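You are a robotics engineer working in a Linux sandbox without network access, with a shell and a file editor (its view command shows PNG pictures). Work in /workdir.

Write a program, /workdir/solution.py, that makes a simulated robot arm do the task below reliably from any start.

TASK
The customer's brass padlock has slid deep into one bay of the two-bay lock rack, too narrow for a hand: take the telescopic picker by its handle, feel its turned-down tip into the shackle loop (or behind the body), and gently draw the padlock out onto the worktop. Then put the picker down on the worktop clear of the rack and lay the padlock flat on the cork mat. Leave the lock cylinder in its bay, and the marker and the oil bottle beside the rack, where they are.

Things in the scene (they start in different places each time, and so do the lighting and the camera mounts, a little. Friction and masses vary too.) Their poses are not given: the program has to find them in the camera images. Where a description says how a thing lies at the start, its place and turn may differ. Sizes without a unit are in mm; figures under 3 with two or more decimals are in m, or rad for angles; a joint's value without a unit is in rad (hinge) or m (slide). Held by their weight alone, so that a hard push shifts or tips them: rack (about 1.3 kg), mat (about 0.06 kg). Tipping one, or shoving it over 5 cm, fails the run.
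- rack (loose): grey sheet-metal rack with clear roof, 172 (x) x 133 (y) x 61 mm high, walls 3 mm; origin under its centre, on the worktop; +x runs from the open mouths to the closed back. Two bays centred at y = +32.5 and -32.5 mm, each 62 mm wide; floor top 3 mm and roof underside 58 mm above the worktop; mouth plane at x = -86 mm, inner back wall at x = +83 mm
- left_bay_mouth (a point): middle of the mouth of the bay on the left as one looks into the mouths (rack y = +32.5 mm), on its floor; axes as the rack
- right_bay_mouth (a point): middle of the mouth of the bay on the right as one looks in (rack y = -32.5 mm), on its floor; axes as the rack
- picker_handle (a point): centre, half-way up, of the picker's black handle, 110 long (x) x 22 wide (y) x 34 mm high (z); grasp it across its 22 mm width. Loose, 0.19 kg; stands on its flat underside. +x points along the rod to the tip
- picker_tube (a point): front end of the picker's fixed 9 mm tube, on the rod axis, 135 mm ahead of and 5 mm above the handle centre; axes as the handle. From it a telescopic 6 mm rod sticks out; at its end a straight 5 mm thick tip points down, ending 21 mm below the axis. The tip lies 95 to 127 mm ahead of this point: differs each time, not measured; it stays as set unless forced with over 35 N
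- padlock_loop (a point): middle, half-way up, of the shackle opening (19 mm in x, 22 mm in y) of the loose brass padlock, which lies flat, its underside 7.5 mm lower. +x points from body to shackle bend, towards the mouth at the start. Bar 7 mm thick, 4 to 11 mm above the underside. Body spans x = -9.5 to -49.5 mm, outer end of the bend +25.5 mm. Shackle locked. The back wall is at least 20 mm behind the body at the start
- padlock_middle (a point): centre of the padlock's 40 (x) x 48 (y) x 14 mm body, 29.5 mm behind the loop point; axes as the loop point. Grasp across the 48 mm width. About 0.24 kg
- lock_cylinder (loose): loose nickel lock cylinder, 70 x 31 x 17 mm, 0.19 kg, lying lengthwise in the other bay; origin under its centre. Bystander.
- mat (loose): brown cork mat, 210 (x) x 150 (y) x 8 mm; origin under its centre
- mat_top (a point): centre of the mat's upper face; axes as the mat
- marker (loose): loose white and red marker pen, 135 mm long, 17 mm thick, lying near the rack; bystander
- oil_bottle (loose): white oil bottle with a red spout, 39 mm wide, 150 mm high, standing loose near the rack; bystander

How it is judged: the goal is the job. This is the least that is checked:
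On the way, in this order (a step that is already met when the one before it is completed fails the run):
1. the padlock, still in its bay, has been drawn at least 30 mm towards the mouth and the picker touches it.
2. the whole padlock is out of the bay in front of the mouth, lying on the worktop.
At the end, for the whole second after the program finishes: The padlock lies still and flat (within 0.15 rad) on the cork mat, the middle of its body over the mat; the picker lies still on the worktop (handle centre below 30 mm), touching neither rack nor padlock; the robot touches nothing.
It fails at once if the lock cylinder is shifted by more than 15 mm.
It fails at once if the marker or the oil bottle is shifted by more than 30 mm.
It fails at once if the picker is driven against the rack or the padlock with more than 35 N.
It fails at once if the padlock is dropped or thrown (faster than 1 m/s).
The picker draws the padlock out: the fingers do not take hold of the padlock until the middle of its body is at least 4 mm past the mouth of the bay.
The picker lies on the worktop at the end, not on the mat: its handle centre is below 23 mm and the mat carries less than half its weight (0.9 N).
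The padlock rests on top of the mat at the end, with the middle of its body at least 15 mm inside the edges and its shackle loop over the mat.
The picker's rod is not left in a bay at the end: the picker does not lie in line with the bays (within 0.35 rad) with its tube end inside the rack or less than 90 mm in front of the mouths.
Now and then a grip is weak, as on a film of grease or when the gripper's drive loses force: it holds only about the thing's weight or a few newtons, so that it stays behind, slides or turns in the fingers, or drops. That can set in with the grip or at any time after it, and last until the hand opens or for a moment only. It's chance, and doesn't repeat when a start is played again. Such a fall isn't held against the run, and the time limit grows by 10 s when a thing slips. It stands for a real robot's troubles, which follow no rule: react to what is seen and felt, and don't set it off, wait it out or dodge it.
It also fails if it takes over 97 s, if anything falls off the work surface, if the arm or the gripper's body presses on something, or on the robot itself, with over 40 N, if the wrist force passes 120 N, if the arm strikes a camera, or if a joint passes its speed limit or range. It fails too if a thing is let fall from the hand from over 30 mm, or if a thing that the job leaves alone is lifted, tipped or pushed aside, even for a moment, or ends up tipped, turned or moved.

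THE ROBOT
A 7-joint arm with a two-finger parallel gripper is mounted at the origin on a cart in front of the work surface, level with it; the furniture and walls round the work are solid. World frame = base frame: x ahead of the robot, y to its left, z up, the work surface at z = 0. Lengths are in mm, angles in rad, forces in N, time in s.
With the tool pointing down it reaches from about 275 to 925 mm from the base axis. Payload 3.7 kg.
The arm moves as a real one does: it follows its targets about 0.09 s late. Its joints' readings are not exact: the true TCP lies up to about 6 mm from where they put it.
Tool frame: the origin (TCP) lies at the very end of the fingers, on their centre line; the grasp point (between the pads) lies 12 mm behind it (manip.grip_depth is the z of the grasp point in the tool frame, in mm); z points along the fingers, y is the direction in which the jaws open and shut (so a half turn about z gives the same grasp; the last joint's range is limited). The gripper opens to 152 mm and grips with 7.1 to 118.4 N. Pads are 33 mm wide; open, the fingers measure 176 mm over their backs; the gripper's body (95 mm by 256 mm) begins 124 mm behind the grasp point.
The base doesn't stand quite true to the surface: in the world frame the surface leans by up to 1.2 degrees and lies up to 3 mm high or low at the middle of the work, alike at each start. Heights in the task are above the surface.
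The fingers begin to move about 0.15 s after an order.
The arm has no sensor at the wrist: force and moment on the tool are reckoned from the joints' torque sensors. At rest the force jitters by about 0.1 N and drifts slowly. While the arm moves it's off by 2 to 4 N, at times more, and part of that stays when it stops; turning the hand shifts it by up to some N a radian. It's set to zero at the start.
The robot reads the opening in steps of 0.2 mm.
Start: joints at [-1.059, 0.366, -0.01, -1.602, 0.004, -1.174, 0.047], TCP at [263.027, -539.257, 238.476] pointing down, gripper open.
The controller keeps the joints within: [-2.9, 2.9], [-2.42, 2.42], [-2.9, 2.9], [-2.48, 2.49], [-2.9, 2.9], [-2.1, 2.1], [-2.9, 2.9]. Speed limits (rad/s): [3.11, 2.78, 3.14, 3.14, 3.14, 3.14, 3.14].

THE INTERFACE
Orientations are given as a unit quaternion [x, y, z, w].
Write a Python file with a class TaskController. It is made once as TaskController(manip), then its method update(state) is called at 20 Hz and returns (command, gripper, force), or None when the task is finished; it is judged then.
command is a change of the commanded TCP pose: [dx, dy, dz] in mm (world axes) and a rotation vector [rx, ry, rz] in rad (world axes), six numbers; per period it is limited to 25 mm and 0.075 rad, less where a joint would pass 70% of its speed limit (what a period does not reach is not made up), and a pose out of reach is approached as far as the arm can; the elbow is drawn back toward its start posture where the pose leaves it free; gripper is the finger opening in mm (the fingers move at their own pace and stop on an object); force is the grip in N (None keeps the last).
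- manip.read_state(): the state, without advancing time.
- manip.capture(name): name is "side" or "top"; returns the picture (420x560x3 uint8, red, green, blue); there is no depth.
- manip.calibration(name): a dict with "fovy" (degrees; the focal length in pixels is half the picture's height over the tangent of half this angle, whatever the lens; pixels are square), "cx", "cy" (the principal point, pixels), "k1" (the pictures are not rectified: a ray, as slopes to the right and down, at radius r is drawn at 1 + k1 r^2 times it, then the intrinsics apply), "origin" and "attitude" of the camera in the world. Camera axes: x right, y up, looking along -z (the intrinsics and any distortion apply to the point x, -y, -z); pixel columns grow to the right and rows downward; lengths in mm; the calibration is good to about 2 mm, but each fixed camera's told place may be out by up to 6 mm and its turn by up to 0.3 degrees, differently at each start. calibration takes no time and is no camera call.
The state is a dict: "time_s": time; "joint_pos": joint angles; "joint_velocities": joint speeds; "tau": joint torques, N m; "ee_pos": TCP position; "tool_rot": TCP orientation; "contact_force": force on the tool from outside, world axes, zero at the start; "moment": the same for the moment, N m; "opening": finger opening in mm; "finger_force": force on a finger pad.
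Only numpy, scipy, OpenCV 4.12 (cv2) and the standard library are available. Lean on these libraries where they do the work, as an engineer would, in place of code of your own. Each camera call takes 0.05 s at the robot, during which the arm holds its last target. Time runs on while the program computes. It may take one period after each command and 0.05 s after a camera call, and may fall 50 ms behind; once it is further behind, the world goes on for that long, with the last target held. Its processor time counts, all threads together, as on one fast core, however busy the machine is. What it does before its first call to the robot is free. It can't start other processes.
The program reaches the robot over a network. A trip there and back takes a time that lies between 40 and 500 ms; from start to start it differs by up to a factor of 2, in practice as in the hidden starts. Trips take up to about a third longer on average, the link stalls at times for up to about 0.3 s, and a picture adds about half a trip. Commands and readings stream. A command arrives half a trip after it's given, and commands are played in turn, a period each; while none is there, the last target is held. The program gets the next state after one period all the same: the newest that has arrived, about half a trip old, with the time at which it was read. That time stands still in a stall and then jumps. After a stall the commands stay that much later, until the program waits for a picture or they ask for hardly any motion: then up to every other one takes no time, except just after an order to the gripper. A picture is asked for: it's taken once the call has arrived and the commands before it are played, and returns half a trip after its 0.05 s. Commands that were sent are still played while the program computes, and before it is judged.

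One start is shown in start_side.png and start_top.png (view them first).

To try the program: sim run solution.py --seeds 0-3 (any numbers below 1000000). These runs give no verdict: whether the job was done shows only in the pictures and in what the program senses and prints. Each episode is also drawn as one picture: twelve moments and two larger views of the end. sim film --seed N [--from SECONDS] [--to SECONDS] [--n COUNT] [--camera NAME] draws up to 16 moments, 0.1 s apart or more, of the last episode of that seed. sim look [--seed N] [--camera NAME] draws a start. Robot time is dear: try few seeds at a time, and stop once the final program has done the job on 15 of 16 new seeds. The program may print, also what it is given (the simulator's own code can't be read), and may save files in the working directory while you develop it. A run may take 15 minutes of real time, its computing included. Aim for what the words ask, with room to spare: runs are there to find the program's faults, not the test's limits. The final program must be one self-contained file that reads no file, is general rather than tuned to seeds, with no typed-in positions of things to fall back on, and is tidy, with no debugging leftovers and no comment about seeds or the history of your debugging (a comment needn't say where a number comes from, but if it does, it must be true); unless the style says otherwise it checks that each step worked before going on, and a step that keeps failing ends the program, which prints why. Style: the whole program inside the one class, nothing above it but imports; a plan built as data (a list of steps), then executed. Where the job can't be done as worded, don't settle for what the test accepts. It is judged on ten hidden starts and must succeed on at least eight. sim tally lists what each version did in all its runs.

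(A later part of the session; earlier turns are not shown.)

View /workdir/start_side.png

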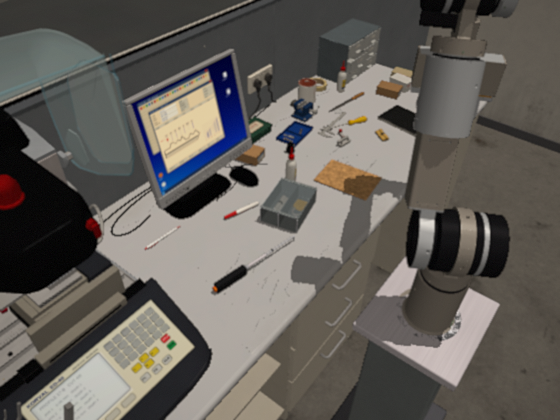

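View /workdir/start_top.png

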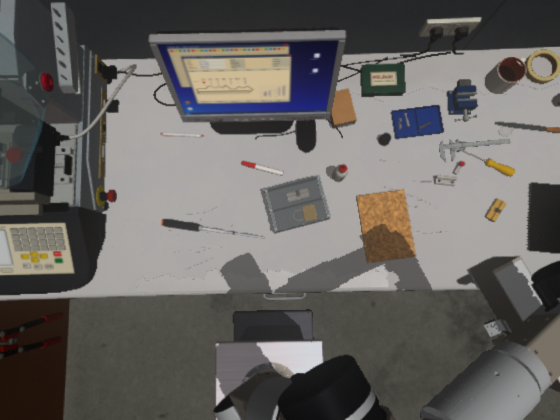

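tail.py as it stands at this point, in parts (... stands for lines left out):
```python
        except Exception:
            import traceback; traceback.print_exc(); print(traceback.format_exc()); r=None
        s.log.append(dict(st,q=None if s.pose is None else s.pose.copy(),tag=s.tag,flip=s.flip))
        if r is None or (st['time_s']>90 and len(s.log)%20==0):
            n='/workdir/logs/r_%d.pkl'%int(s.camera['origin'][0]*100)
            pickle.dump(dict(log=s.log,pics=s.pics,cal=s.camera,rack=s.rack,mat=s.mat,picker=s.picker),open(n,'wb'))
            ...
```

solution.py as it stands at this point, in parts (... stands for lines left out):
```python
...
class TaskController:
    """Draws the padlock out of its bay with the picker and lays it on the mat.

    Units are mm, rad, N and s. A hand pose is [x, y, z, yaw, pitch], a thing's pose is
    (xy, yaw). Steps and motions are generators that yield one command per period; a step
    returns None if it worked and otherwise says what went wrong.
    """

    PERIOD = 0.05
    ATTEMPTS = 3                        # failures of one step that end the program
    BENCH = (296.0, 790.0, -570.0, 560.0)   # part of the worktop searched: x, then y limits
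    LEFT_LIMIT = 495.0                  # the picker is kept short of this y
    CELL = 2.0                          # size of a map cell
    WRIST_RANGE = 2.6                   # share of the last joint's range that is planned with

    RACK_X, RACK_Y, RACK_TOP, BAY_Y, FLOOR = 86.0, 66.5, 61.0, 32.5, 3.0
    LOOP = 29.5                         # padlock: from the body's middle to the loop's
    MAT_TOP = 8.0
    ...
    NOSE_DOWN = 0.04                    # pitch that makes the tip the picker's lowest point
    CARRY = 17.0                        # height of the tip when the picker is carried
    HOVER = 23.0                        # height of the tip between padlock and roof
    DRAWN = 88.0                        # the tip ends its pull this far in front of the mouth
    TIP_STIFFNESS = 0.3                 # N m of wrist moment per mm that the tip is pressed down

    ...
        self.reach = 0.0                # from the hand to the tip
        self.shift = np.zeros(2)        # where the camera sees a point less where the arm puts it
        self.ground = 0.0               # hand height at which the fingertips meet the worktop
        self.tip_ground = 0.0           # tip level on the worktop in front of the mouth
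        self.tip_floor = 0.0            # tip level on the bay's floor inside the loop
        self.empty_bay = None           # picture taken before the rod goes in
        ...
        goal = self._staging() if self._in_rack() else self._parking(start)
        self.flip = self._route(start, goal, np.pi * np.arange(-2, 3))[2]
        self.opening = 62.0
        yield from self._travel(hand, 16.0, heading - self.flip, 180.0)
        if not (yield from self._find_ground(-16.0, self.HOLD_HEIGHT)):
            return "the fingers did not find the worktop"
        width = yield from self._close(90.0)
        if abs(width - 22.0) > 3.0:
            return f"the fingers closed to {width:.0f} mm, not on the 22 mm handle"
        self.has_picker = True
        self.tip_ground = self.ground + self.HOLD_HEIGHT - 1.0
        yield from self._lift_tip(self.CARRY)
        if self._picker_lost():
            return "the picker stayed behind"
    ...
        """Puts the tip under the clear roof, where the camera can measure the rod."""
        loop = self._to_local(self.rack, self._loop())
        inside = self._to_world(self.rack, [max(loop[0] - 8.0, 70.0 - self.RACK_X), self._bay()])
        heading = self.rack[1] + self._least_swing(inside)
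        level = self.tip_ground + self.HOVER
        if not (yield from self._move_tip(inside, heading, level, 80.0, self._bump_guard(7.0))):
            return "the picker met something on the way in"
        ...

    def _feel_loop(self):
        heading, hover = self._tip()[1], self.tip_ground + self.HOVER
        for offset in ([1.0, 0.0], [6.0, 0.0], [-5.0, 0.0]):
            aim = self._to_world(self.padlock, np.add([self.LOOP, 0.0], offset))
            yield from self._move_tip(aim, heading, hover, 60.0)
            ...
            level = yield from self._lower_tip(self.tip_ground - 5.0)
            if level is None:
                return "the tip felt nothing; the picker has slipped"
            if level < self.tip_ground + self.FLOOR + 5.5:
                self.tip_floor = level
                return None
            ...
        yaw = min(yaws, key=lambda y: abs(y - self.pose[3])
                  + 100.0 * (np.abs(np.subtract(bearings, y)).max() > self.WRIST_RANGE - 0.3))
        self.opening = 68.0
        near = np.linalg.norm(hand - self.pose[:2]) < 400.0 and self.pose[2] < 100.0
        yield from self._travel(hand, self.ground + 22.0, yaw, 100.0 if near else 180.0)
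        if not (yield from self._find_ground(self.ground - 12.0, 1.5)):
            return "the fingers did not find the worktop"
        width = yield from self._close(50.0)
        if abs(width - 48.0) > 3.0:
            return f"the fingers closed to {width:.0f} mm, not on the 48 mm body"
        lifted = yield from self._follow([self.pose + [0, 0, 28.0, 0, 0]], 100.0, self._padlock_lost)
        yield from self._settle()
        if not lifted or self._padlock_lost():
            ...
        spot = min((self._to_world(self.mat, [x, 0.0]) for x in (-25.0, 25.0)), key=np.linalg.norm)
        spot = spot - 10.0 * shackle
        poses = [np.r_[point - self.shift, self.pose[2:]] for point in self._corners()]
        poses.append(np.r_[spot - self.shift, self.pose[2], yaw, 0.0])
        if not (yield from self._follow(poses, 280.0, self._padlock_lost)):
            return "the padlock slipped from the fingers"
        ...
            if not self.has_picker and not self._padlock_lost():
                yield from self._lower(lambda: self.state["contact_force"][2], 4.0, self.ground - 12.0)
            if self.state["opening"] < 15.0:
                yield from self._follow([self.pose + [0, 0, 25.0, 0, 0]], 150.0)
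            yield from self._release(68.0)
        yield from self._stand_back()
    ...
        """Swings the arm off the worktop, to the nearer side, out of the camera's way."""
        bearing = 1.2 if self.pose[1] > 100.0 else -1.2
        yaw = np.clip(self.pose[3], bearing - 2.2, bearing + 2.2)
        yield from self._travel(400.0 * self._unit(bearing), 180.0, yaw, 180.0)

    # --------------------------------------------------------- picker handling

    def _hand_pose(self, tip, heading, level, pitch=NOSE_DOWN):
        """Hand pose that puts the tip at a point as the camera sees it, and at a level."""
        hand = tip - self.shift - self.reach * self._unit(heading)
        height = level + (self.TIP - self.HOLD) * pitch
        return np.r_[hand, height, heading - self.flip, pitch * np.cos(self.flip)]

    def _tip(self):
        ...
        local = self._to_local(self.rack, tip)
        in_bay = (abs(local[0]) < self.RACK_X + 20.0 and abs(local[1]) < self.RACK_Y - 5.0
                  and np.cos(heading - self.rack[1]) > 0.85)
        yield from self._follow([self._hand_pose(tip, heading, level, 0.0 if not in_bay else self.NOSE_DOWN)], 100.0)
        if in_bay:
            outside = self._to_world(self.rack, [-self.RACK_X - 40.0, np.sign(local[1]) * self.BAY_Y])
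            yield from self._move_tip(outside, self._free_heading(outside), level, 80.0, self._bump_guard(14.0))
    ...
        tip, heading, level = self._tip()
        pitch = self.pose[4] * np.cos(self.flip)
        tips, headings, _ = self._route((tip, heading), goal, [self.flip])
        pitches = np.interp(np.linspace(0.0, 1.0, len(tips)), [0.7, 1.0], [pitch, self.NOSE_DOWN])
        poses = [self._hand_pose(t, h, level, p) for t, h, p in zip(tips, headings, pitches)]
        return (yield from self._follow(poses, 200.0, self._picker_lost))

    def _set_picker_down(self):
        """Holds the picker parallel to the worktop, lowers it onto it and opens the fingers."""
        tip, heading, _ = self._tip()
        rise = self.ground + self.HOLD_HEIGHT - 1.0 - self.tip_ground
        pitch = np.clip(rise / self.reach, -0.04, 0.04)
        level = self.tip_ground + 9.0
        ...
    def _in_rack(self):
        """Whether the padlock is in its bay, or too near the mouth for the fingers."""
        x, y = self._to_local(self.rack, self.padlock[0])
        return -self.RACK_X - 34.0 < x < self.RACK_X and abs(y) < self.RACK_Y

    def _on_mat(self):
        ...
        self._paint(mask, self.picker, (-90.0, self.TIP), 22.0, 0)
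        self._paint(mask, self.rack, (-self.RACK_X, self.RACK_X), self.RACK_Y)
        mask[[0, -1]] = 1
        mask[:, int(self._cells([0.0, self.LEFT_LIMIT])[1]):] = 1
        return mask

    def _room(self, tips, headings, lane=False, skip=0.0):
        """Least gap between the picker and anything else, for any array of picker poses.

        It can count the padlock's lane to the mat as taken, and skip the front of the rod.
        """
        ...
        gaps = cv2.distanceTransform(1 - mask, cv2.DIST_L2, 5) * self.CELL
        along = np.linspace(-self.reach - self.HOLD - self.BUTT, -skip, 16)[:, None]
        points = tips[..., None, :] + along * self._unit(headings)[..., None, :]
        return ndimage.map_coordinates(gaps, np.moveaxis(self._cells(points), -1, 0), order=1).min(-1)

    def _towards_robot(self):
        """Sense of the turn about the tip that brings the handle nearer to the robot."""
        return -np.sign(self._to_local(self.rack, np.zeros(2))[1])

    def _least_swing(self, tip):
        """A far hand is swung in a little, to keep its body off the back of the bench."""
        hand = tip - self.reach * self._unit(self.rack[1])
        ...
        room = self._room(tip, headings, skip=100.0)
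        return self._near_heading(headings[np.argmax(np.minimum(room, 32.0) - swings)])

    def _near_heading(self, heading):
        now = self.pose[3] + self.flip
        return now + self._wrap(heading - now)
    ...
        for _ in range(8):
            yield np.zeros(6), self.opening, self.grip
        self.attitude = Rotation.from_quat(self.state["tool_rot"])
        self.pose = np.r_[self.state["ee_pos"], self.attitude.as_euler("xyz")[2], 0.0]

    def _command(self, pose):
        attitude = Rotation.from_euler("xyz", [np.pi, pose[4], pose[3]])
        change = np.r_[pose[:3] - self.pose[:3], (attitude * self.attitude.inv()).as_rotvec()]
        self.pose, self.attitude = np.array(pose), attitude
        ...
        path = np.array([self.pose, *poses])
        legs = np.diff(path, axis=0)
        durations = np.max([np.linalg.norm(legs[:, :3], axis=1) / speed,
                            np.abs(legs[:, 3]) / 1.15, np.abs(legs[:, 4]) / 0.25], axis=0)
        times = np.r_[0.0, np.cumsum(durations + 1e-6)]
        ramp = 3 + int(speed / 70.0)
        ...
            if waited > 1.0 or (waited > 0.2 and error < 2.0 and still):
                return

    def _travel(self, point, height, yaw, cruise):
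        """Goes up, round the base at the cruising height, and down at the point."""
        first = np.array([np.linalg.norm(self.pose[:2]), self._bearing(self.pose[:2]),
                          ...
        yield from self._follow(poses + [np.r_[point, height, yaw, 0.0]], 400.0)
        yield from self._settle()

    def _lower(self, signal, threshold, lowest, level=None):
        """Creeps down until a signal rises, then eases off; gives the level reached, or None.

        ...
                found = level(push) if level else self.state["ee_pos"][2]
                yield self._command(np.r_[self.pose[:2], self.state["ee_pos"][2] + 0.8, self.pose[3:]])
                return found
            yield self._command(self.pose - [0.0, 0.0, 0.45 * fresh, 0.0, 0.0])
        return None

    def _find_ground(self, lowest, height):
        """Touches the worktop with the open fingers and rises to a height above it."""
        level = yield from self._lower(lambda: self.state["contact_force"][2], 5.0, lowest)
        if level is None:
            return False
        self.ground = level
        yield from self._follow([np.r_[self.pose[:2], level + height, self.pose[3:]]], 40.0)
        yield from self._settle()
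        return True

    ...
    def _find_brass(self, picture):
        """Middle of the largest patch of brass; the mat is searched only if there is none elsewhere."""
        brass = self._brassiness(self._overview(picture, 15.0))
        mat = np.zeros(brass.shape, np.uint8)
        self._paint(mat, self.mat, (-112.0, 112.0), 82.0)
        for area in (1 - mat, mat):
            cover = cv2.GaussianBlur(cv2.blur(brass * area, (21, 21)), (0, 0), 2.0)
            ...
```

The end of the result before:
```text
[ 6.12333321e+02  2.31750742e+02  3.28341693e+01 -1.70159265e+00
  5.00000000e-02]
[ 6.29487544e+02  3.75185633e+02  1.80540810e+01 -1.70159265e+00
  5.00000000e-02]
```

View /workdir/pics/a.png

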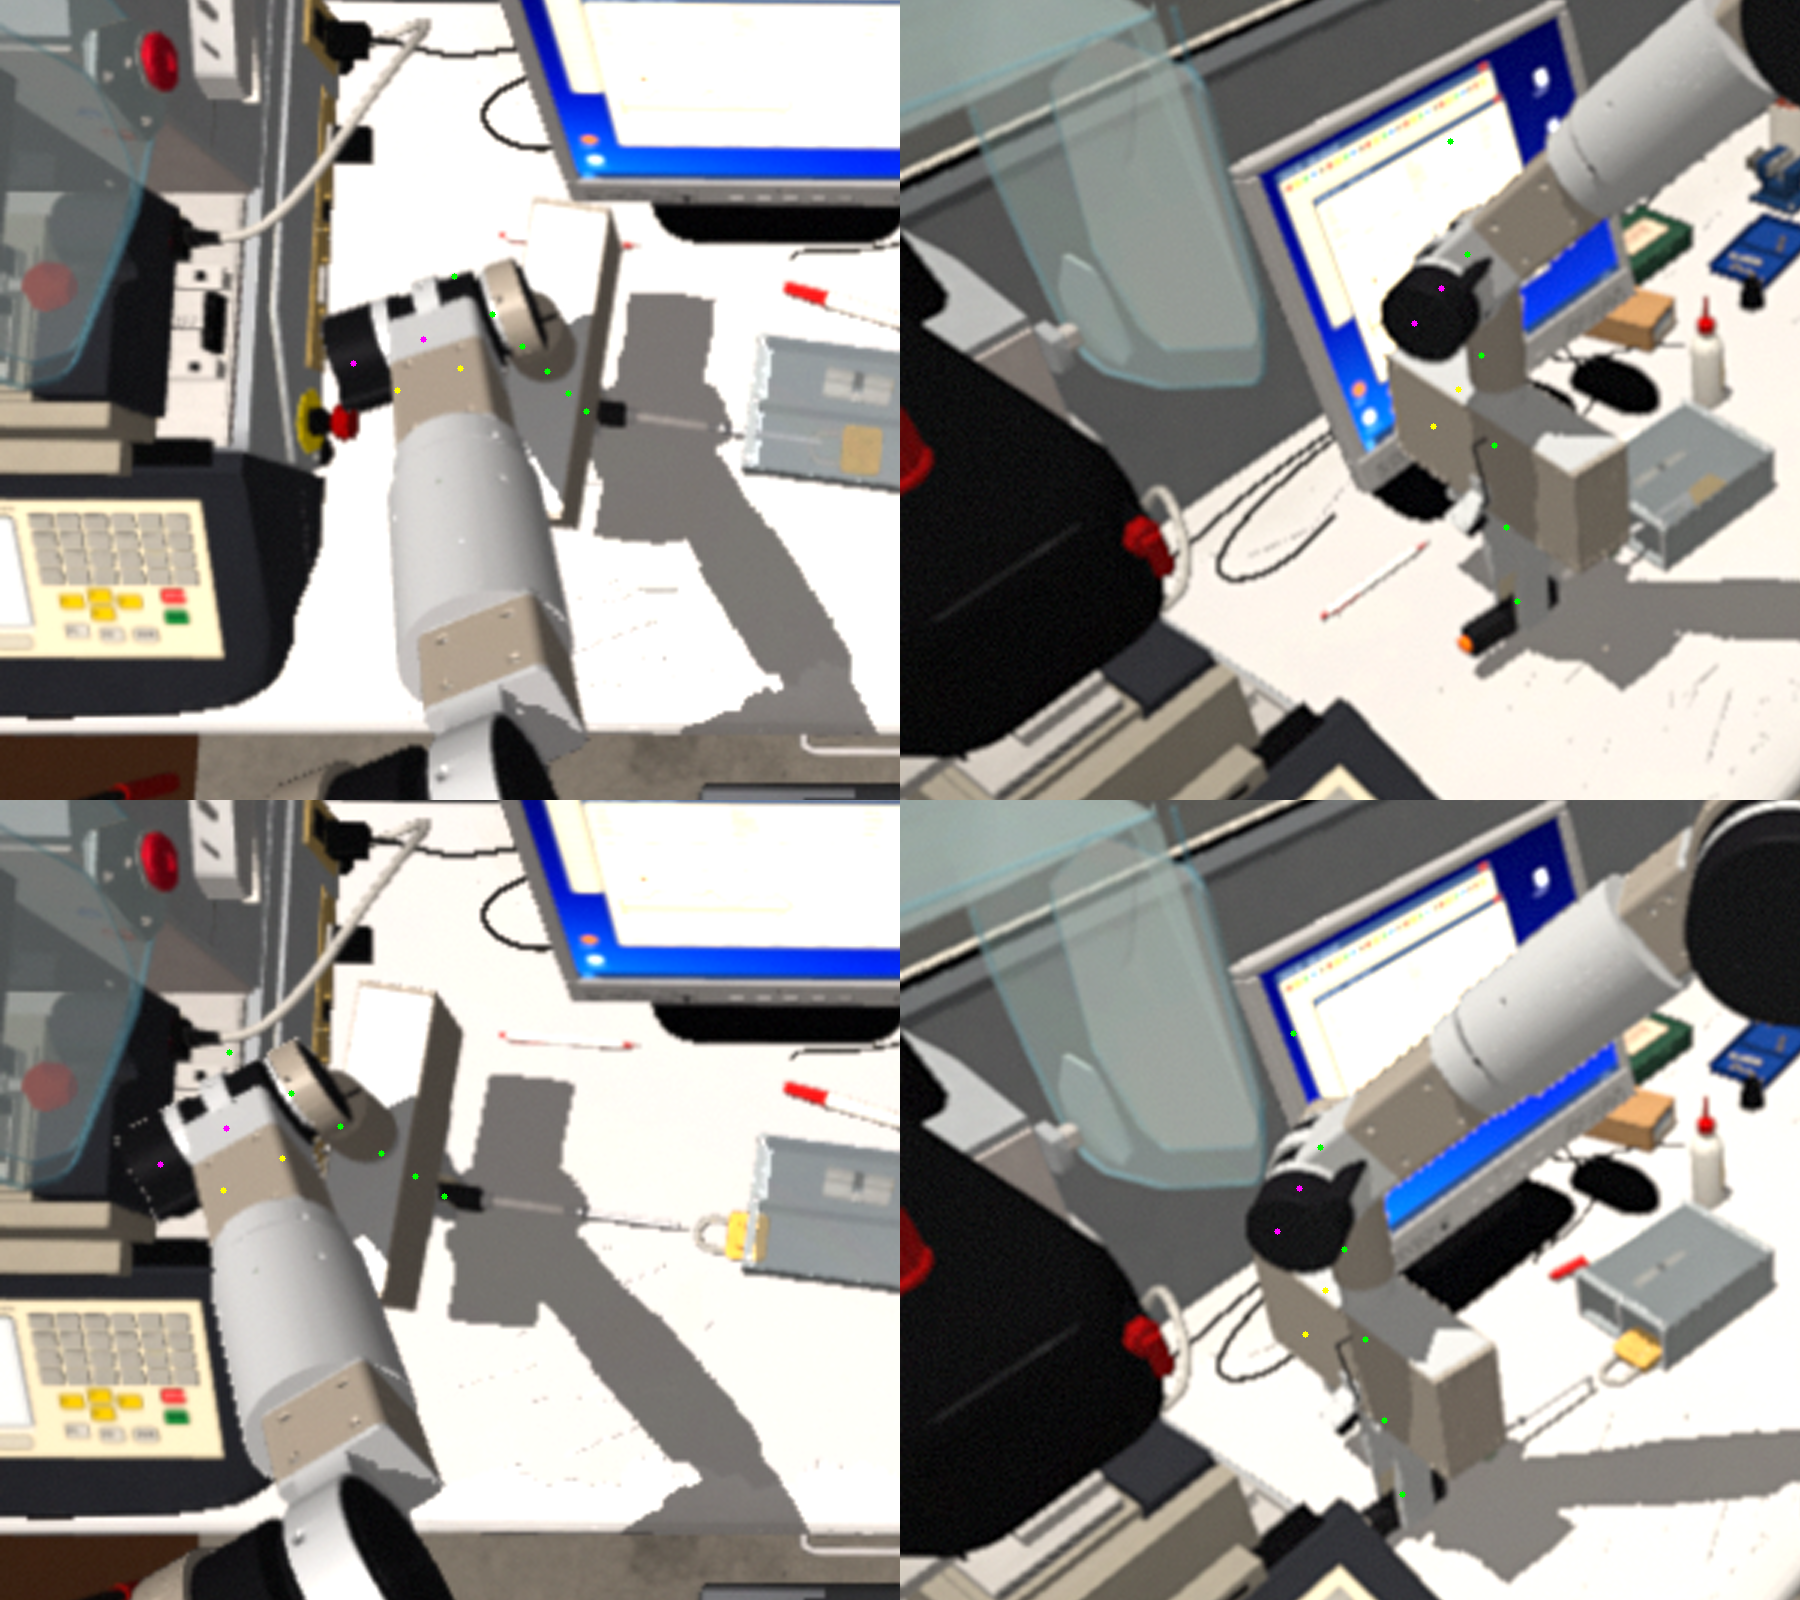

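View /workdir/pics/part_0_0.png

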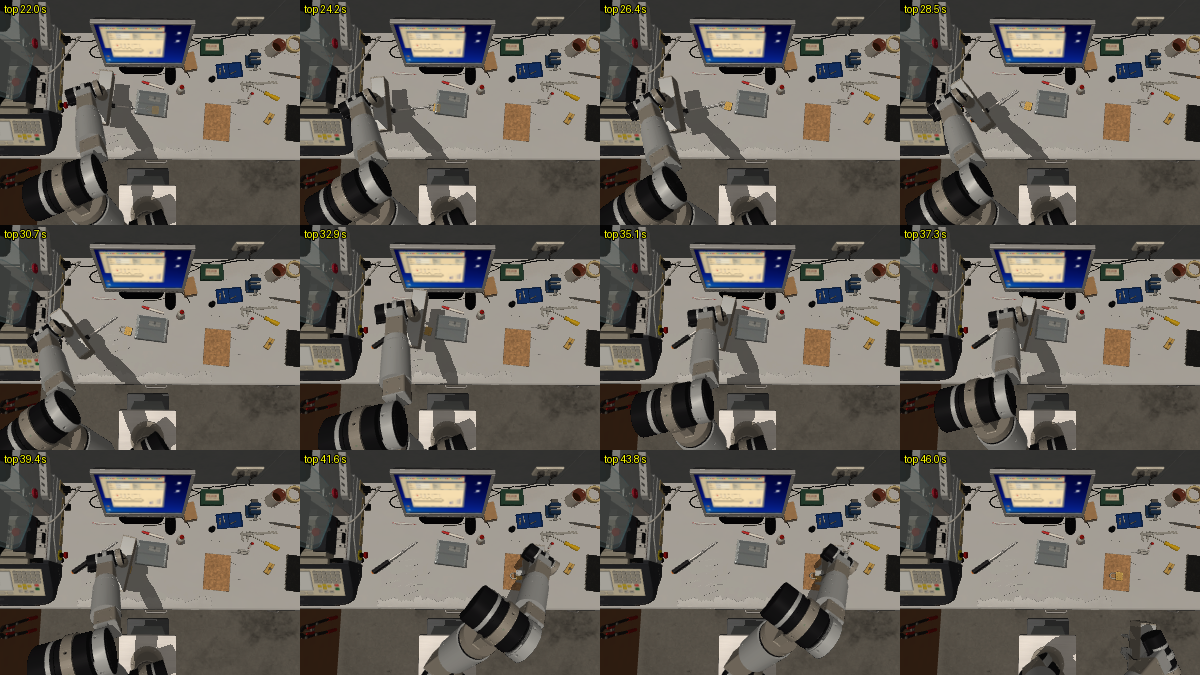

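```bash
cd /workdir; python3 - <<'E'
s=open('solution.py').read()
def rep(a,b,n=1):
    global s
    assert s.count(a)==n,(a,s.count(a))
    s=s.replace(a,b)
rep("A hand pose is [x, y, z, yaw, pitch], a thing's pose is\n    (xy, yaw). Steps and motions are generators that yield one command per period; a step\n    returns None if it worked and otherwise says what went wrong.",
    "A hand pose is [x, y, z, yaw, pitch, roll], a thing's\n    pose is (xy, yaw). Steps and motions are generators that yield one command per period;\n    a step returns None if it worked and otherwise says what went wrong.")
rep('''    LEFT_LIMIT = 495.0                  # the picker is kept short of this y
''','')
rep('''    RACK_X, RACK_Y,''','''    # Keep-out zones round the fixed furniture, each as its lowest and highest (x, y).
    MACHINE_FOOT = (((440.0, 497.0), (1e3, 1e3)), ((0.0, 512.0), (1e3, 1e3)))  # for the picker
    MACHINE_DESK = ((420.0, 490.0), (1e3, 1e3))     # for the gripper's body
    MONITOR = ((815.0, -300.0), (1e3, 260.0))       # for the gripper's body
    MACHINE_HOOD = ((530.0, 480.0), (1e3, 1e3))     # for the wrist

    RACK_X, RACK_Y,''')
rep("DRAWN = 88.0","DRAWN = 85.0")
rep("-self.RACK_X - 34.0 < x","-self.RACK_X - 29.0 < x")
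rep('''        yield from self._travel(hand, 16.0, heading - self.flip, 180.0)
        if not (yield from self._find_ground(-16.0, self.HOLD_HEIGHT)):
''','''        # Next to the machine the hand leans away from it; the pads turn the picker to suit.
        yaw = heading - self.flip
        cramped = self._gap(self._body_outline(hand, yaw), self.MACHINE_DESK).min() < 12.0
        roll = 0.22 * np.sign(np.cos(yaw)) if cramped else 0.0
        yield from self._travel(hand, 13.0 + self._finger_dip(roll), yaw, roll)
        if not (yield from self._find_ground(-16.0, self.HOLD_HEIGHT)):
''')
rep("self.tip_ground = self.ground + self.HOLD_HEIGHT - 1.0\n","self.grip_height = self.pose[2] - self.ground\n        self.tip_ground = self.pose[2] - 1.0\n")
rep("rise = self.ground + self.HOLD_HEIGHT - 1.0 - self.tip_ground","rise = self.ground + self.grip_height - 1.0 - self.tip_ground")
rep("        self.tip_ground = 0.0  ","        self.grip_height = 0.0          # of the fingertips over the handle's underside\n        self.tip_ground = 0.0  ")
rep("        heading = self.rack[1] + self._least_swing(inside)\n","        heading = self._free_heading(inside, 0.15)\n")
rep("([1.0, 0.0], [6.0, 0.0], [-5.0, 0.0])","([3.5, 0.0], [9.0, 0.0], [-2.0, 0.0])")
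rep("self.FLOOR + 5.5:","self.FLOOR + 7.0:")
rep('''        near = np.linalg.norm(hand - self.pose[:2]) < 400.0 and self.pose[2] < 100.0
        yield from self._travel(hand, self.ground + 22.0, yaw, 100.0 if near else 180.0)
''','''        yield from self._travel(hand, self.ground + 18.0, yaw)
''')
rep("[0, 0, 28.0, 0, 0]","[0, 0, 28.0, 0, 0, 0]")
rep("[0, 0, 25.0, 0, 0]","[0, 0, 25.0, 0, 0, 0]")
rep("self.pose[2], yaw, 0.0])","self.pose[2], yaw, 0.0, 0.0])")
rep("self._travel(400.0 * self._unit(bearing), 180.0, yaw, 180.0)","self._travel(400.0 * self._unit(bearing), 120.0, yaw)")
rep("level, pitch=NOSE_DOWN):","level, pitch=NOSE_DOWN, roll=0.0):")
rep("pitch * np.cos(self.flip)]","pitch * np.cos(self.flip), roll]")
rep("        yield from self._follow([self._hand_pose(tip, heading, level, 0.0 if not in_bay else self.NOSE_DOWN)], 100.0)\n",
    "        pitch = self.NOSE_DOWN if in_bay else 0.0\n        yield from self._follow([self._hand_pose(tip, heading, level, pitch, self.pose[5])], 100.0)\n")
rep('''        pitches = np.interp(np.linspace(0.0, 1.0, len(tips)), [0.7, 1.0], [pitch, self.NOSE_DOWN])
        poses = [self._hand_pose(t, h, level, p) for t, h, p in zip(tips, headings, pitches)]
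''','''        share = np.linspace(0.0, 1.0, len(tips))
        pitches = np.interp(share, [0.7, 1.0], [pitch, self.NOSE_DOWN])
        rolls = np.interp(share, [0.3, 0.8], [self.pose[5], 0.0])
        poses = [self._hand_pose(t, h, level, p, r) for t, h, p, r in zip(tips, headings, pitches, rolls)]
''')
rep('''        mask[:, int(self._cells([0.0, self.LEFT_LIMIT])[1]):] = 1
        return mask
''','''        for corner, _ in self.MACHINE_FOOT:
            row, column = self._cells(corner).clip(0).astype(int)
            mask[row:, column:] = 1
        return mask

    @staticmethod
    def _gap(points, zone):
        return np.maximum(zone[0] - points, points - zone[1]).max(-1)

    def _body_outline(self, hands, yaws):
        """Points round the gripper's body, seen from above."""
        u, v = (a.reshape(-1, 1) for a in np.meshgrid([-48.0, 0.0, 48.0], np.linspace(-128.0, 128.0, 7)))
        along, across = (self._unit(yaws + turn)[..., None, :] for turn in (0.0, np.pi / 2))
        return hands[..., None, :] + u * along + v * across

    def _hand_room(self, hands, yaws):
        """Least gap between the furniture and the gripper's body or the wrist motor beside it."""
        outline = self._body_outline(hands, yaws)
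        body = np.minimum(self._gap(outline, self.MACHINE_DESK), self._gap(outline, self.MONITOR)).min(-1)
        motor = hands + 100.0 * self._unit(self._bearing(hands) + np.pi / 2)
        return np.minimum(body, self._gap(motor, self.MACHINE_HOOD) - 40.0)
''')
rep('''        """Least gap between the picker and anything else, for any array of picker poses.
''','''        """Room round the held picker and the hand, for any array of tip poses.
''')
rep('''        return ndimage.map_coordinates(gaps, np.moveaxis(self._cells(points), -1, 0), order=1).min(-1)
''','''        room = ndimage.map_coordinates(gaps, np.moveaxis(self._cells(points), -1, 0), order=1).min(-1)
        return np.minimum(room, 15.0 + self._hand_room(tips - self.reach * self._unit(headings), headings))
''')
a=s.index("    def _least_swing"); b=s.index("    def _near_heading")
s=s[:a]+'''    def _free_heading(self, tip, most=0.75):
        """Heading nearest the bay's at which handle and hand have room, with the tip at a point."""
        swings = np.arange(0.0, most + 0.01, 0.05)
        headings = self.rack[1] + self._towards_robot() * swings
        room = self._room(tip, headings, skip=150.0)
        return self._near_heading(headings[np.argmax(np.minimum(room, 35.0) - 10.0 * swings)])

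'''+s[b:]
rep('''self.attitude.as_euler("xyz")[2], 0.0]''','''self.attitude.as_euler("xyz")[2], 0.0, 0.0]''')
rep("[np.pi, pose[4], pose[3]]","[np.pi + pose[5], pose[4], pose[3]]")
rep("np.abs(legs[:, 4]) / 0.25]","np.abs(legs[:, 4:]).max(1) / 0.3]")
a=s.index("    def _travel"); b=s.index("    def _lower(")
s=s[:a]+'''    def _travel(self, point, height, yaw, roll=0.0):
        """Goes up, round the base and down at the point.

        The way is high over the things round the rack, and low by the machine's hood.
        """
        first = [np.linalg.norm(self.pose[:2]), self._bearing(self.pose[:2]), self.pose[3], self.pose[5]]
        last = [np.linalg.norm(point), self._bearing(point), yaw, roll]
        poses = []
        for radius, bearing, turn, lean in np.linspace(first, last, 20):
            spot = radius * self._unit(bearing)
            cruise = np.interp(spot[1], [0.0, 200.0], [175.0, 85.0])
            poses.append(np.r_[spot, cruise if np.cos(bearing) > 0.5 else max(height, 120.0), turn, 0.0, lean])
        poses[0][2] = max(poses[0][2], self.pose[2])
        yield from self._follow(poses + [np.r_[point, height, yaw, 0.0, roll]], 420.0)
        yield from self._settle()

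'''+s[b:]
rep("cruise if np.cos(bearing) > 0.5 else max(height, 120.0), turn","cruise, turn")
rep("self._travel(400.0 * self._unit(bearing), 120.0, yaw)","self._travel(400.0 * self._unit(bearing), 130.0, yaw)")
rep("self.pose - [0.0, 0.0, 0.45 * fresh, 0.0, 0.0]","self.pose - [0, 0, 0.45 * fresh, 0, 0, 0]")
rep('''        self.ground = level
        yield from self._follow([np.r_[self.pose[:2], level + height, self.pose[3:]]], 40.0)
''','''        self.ground = level - self._finger_dip(self.pose[5])
        height = max(self.ground + height, level + 1.0)
        yield from self._follow([np.r_[self.pose[:2], height, self.pose[3:]]], 40.0)
''')
rep('''    def _find_ground(''','''    def _finger_dip(self, roll):
        """How far the lower fingertip of the open, rolled hand is below the TCP."""
        return (self.opening / 2 + 8.0) * abs(np.sin(roll))

    def _find_ground(''')
rep('''        mat = np.zeros(brass.shape, np.uint8)
''','''        brass[:, int(self._cells(self.MACHINE_HOOD[0])[1]):] = 0.0
        mat = np.zeros(brass.shape, np.uint8)
''')
open('solution.py','w').write(s)
t=open('tail.py').read()
t=t.replace("                return r\n            return g","                s.dump(); return r\n            return g")
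a=t.index("        if r is None or")
t=t[:a]+'''        if r is None: print(s.dump(),'max j7 %.2f'%max(abs(l['joint_pos'][6]) for l in s.log))
        return r
    def dump(s):
        n='/workdir/logs/r_%d.pkl'%int(s.camera['origin'][0]*100)
        if not hasattr(s,'f'): s.f=open(n,'wb'); s.nl=s.np_=0
        pickle.dump(dict(log=s.log[s.nl:],pics=s.pics[s.np_:],cal=s.camera,rack=s.rack,mat=s.mat,picker=s.picker),s.f); s.f.flush()
        s.nl=len(s.log); s.np_=len(s.pics)
        return n
'''
open('tail.py','w').write(t)
E
cat >> cam.py <<'E'
def rlog(n):
    f=open(n,'rb'); L=[];P=[]
    while 1:
        try: d=pickle.load(f)
        except EOFError: return dict(d,log=L,pics=P)
        L+=d['log'];P+=d['pics']
E
sed -i 's/-1.117,0.\])/-1.117,0.,0.])/' off.py; python3 off.py | cut -c1-150; python3 -c "
from scipy.spatial.transform import Rotation as R
import numpy as np
for yaw in (0,np.pi): print(R.from_euler('xyz',[np.pi+.22*np.sign(np.cos(yaw)),0,yaw]).apply([0,0,-1]))"
```

View /workdir/pics/a.png

```text
d0 t 0.98 0.06 0.03 [ 27.54 -30.6 ] turn -1.86 room0 23 min 23 swing 0.00 0.55 park [-181.   90.] 0.90 room 51
d1 t 0.82 0.06 0.04 [ 26.18 -33.6 ] turn -0.64 room0 60 min 42 swing 0.00 0.00 park [-241.    0.] 0.00 room 50
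d2 t 0.79 0.05 0.03 [ 31.99 -36.34] turn -0.15 room0 44 min 41 swing 0.00 0.00 park [-241.  -15.] 0.00 room 50
d3 t 0.67 0.05 0.03 [ 21.28 -32.35] turn 2.78 room0 67 min 42 swing 0.00 0.00 park [-166.   60.] 0.00 room 61
d4 t 0.66 0.05 0.03 [15.9  31.29] turn 2.80 room0 94 min 36 swing 0.00 0.00 park [-211.  -45.] 0.15 room 48
d5 t 0.74 0.06 0.04 [39.92 33.61] turn -0.31 room0 56 min 36 swing 0.20 0.35 park [-166.  150.] 0.75 room 49
d6 t 0.81 0.05 0.03 [ 36.42 -32.17] turn -1.15 room0 9 min 9 swing 0.00 0.00 park [-136.   60.] 0.00 room 50
d7 t 0.64 0.05 0.03 [ 32.74 -32.42] turn -2.29 room0 114 min 42 swing 0.00 0.00 park [-241.  -90.] 0.00 room 57
100 t 0.65 0.05 0.03 [38.43 34.16] turn -2.01 room0 29 min 29 swing 0.00 0.65 park [-196.  120.] 0.90 room 46
101 t 0.71 0.05 0.03 [ 36.39 -35.24] turn 2.35 room0 40 min 40 swing 0.00 0.00 park [-226.  -90.] 0.00 room 52
102 t 0.69 0.05 0.04 [ 39.83 -32.38] turn -1.29 room0 80 min 42 swing 0.00 0.00 park [-181.   45.] 0.00 room 50
103 t 0.71 0.05 0.03 [35.26 29.19] turn -2.16 room0 74 min 41 swing 0.00 0.00 park [-241.  -15.] 0.00 room 54
104 t 0.60 0.04 0.03 [25.89 33.72] turn 2.61 room0 64 min 25 swing 0.00 0.50 park [-151. -180.] 0.15 room 53
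105 t 0.62 0.05 0.03 [ 29.25 -32.91] turn -0.50 room0 77 min 42 swing 0.00 0.00 park [-166.   45.] 0.00 room 50
106 t 0.69 0.05 0.03 [35.13 28.5 ] turn -0.47 room0 -26 min -26 swing 0.00 0.00 park [-226.  -45.] 0.15 room 53
107 t 0.73 0.09 0.05 [ 19.21 -29.36] turn -0.98 room0 -13 min -13 swing 0.00 0.00 park [-181.   45.] 0.00 room 54
108 t 0.91 0.08 0.05 [ 26.28 -31.75] turn -2.05 room0 64 min 42 swing 0.00 0.00 park [-181.   45.] 0.00 room 53
109 t 1.14 0.09 0.05 [30.12 30.21] turn 0.35 room0 28 min 28 swing 0.00 0.00 park [-211.  -45.] 0.30 room 49
110 t 1.11 0.08 0.03 [23.42 33.45] turn -0.20 room0 33 min 33 swing 0.30 0.55 park [-181.  150.] 0.90 room 50
111 t 0.92 0.05 0.03 [30.42 30.4 ] turn -0.44 room0 12 min 12 swing 0.00 0.00 park [-241.   -0.] 0.00 room 50
112 t 0.68 0.05 0.03 [19.27 30.29] turn -2.37 room0 20 min 20 swing 0.00 0.10 park [-151.  135.] 0.45 room 53
113 t 0.64 0.05 0.03 [ 16.5  -30.84] turn 0.76 room0 67 min 43 swing 0.00 0.00 park [-226.  -90.] 0.00 room 50
114 t 0.67 0.05 0.03 [30.14 33.55] turn -1.14 room0 73 min 42 swing 0.00 0.00 park [-241.   -0.] 0.00 room 50
115 t 0.95 0.05 0.03 [ 19.47 -32.09] turn -0.11 room0 82 min 42 swing 0.00 0.00 park [-181.   45.] 0.00 room 50
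116 t 0.69 0.05 0.03 [ 22.51 -32.57] turn -1.44 room0 49 min 23 swing 0.00 0.00 park [-166.   45.] 0.00 room 50
117 t 0.79 0.05 0.03 [ 14.77 -33.12] turn -1.68 room0 22 min 22 swing 0.00 0.00 park [-241.  -60.] 0.00 room 51
118 t 0.69 0.06 0.03 [ 25.31 -28.4 ] turn -0.91 room0 71 min 40 swing 0.00 0.00 park [-151.   45.] 0.00 room 50
119 t 0.65 0.05 0.03 [32.2  28.85] turn -0.44 room0 64 min 42 swing 0.00 0.00 park [-226.  -30.] 0.45 room 50
120 t 0.74 0.06 0.04 [27.84 33.42] turn 0.15 room0 68 min 42 swing 0.00 0.00 park [-211.  -60.] 0.00 room 49
121 t 0.67 0.05 0.03 [ 21.03 -35.6 ] turn 2.58 room0 31 min 31 swing 0.00 0.15 park [-166.   75.] 0.60 room 50
122 t 0.61 0.05 0.03 [33.51 29.99] turn -0.36 room0 85 min 42 swing 0.00 0.00 park [-241.  -15.] 0.00 room 51
123 t 0.66 0.05 0.03 [ 34.35 -31.53] turn -2.00 room0 10 min 10 swing 0.00 0.00 park [-181.   60.] 0.30 room 52
124 t 0.66 0.06 0.03 [31.75 33.25] turn 0.56 room0 81 min 42 swing 0.00 0.00 park [-241.  -15.] 0.00 room 50
125 t 0.71 0.06 0.03 [ 24.88 -32.29] turn -0.42 room0 79 min 42 swing 0.00 0.25 park [-211. -105.] 0.45 room 49
126 t 0.71 0.05 0.03 [16.93 32.03] turn -0.22 room0 33 min 33 swing 0.00 0.00 park [-151.  105.] 0.00 room 52
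127 t 0.69 0.05 0.03 [23.79 32.78] turn -0.94 room0 -11 min -11 swing 0.00 0.00 park [-181.  105.] 0.00 room 53
128 t 0.75 0.05 0.04 [15.55 31.13] turn 2.82 room0 104 min 42 swing 0.00 0.00 park [-211.  -45.] 0.00 room 49
129 t 0.68 0.05 0.03 [ 35.9  -33.77] turn 0.45 room0 78 min 41 swing 0.00 0.00 park [-181.   45.] 0.00 room 50
130 t 0.81 0.07 0.05 [32.9  32.63] turn 2.47 room0 33 min 33 swing 0.00 0.25 park [-211.  -45.] 0.30 room 49
131 t 1.05 0.08 0.05 [18.5  36.13] turn -0.39 room0 64 min 42 swing 0.00 0.00 park [-211.  -60.] 0.15 room 49
132 t 1.01 0.08 0.05 [34.67 32.19] turn -1.81 room0 91 min 42 swing 0.00 0.00 park [-241.   -0.] 0.00 room 51
133 t 1.02 0.08 0.05 [ 27.62 -32.02] turn -1.81 room0 18 min 18 swing 0.00 0.00 park [-226.   30.] 0.00 room 50
134 t 1.01 0.08 0.05 [23.39 31.68] turn -0.43 room0 -0 min -3 swing 0.00 0.00 park [-166.  105.] 0.00 room 52
135 t 0.98 0.06 0.03 [22.21 30.94] turn -1.41 room0 78 min 40 swing 0.00 0.00 park [-241.  -15.] 0.00 room 54
136 t 0.73 0.06 0.04 [ 19.73 -29.31] turn 0.53 room0 70 min 42 swing 0.00 0.00 park [-166.   60.] 0.00 room 50
137 t 1.01 0.06 0.05 [26.31 29.78] turn -2.84 room0 78 min 43 swing 0.00 0.00 park [-211.  -45.] 0.00 room 49
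138 t 0.95 0.07 0.04 [ 15.77 -34.07] turn -0.39 room0 9 min 9 swing 0.00 0.00 park [-181.   60.] 0.00 room 62
139 t 1.03 0.06 0.05 [ 36.28 -32.93] turn 2.26 room0 57 min 42 swing 0.00 0.00 park [-241.  -60.] 0.00 room 50
140 t 0.93 0.09 0.05 [28.12 31.27] turn -1.68 room0 81 min 42 swing 0.00 0.00 park [-226.  -30.] 0.00 room 51
141 t 0.99 0.09 0.06 [ 28.73 -32.57] turn -0.49 room0 27 min 27 swing 0.00 0.30 park [-136.   90.] 0.45 room 53
142 t 0.95 0.06 0.04 [33.46 32.05] turn -0.00 room0 18 min 18 swing 0.00 0.00 park [-241.   45.] 0.00 room 50
143 t 0.98 0.08 0.05 [ 27.89 -34.72] turn -1.94 room0 53 min 42 swing 0.00 0.00 park [-226.  -90.] 0.00 room 52
144 t 0.99 0.07 0.04 [ 27.21 -31.02] turn -0.42 room0 74 min 43 swing 0.00 0.00 park [-151.   45.] 0.00 room 51
145 t 0.96 0.07 0.04 [ 20.99 -29.51] turn -0.21 room0 97 min 42 swing 0.00 0.00 park [-181.   45.] 0.00 room 51
146 t 1.01 0.08 0.04 [ 16.42 -32.17] turn -0.03 room0 64 min 42 swing 0.00 0.00 park [-211. -105.] 0.00 room 49
147 t 0.85 0.07 0.05 [32.72 30.45] turn -3.03 room0 102 min 30 swing 0.00 0.00 park [-226.  -45.] 0.00 room 53
in [4. 2.] in2 [-3.   2.5] ltouch [-3.   1.5] True [-88.42 -30.59] 0.038439337219542846
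in [-5.5 -2. ] in2 [-5.5 -2. ] ltouch [-8. -6.] True [-89.   -38.08] 0.09351927884088962
in [ 1.5 -2. ] in2 [ 1.5 -2. ] ltouch [ 0.5 -4.5] True [-88.99 -30.95] 0.03178462888180178
[ 0.         -0.21822962  0.97589745]
[-2.67254209e-17 -2.18229623e-01  9.75897449e-01]
```

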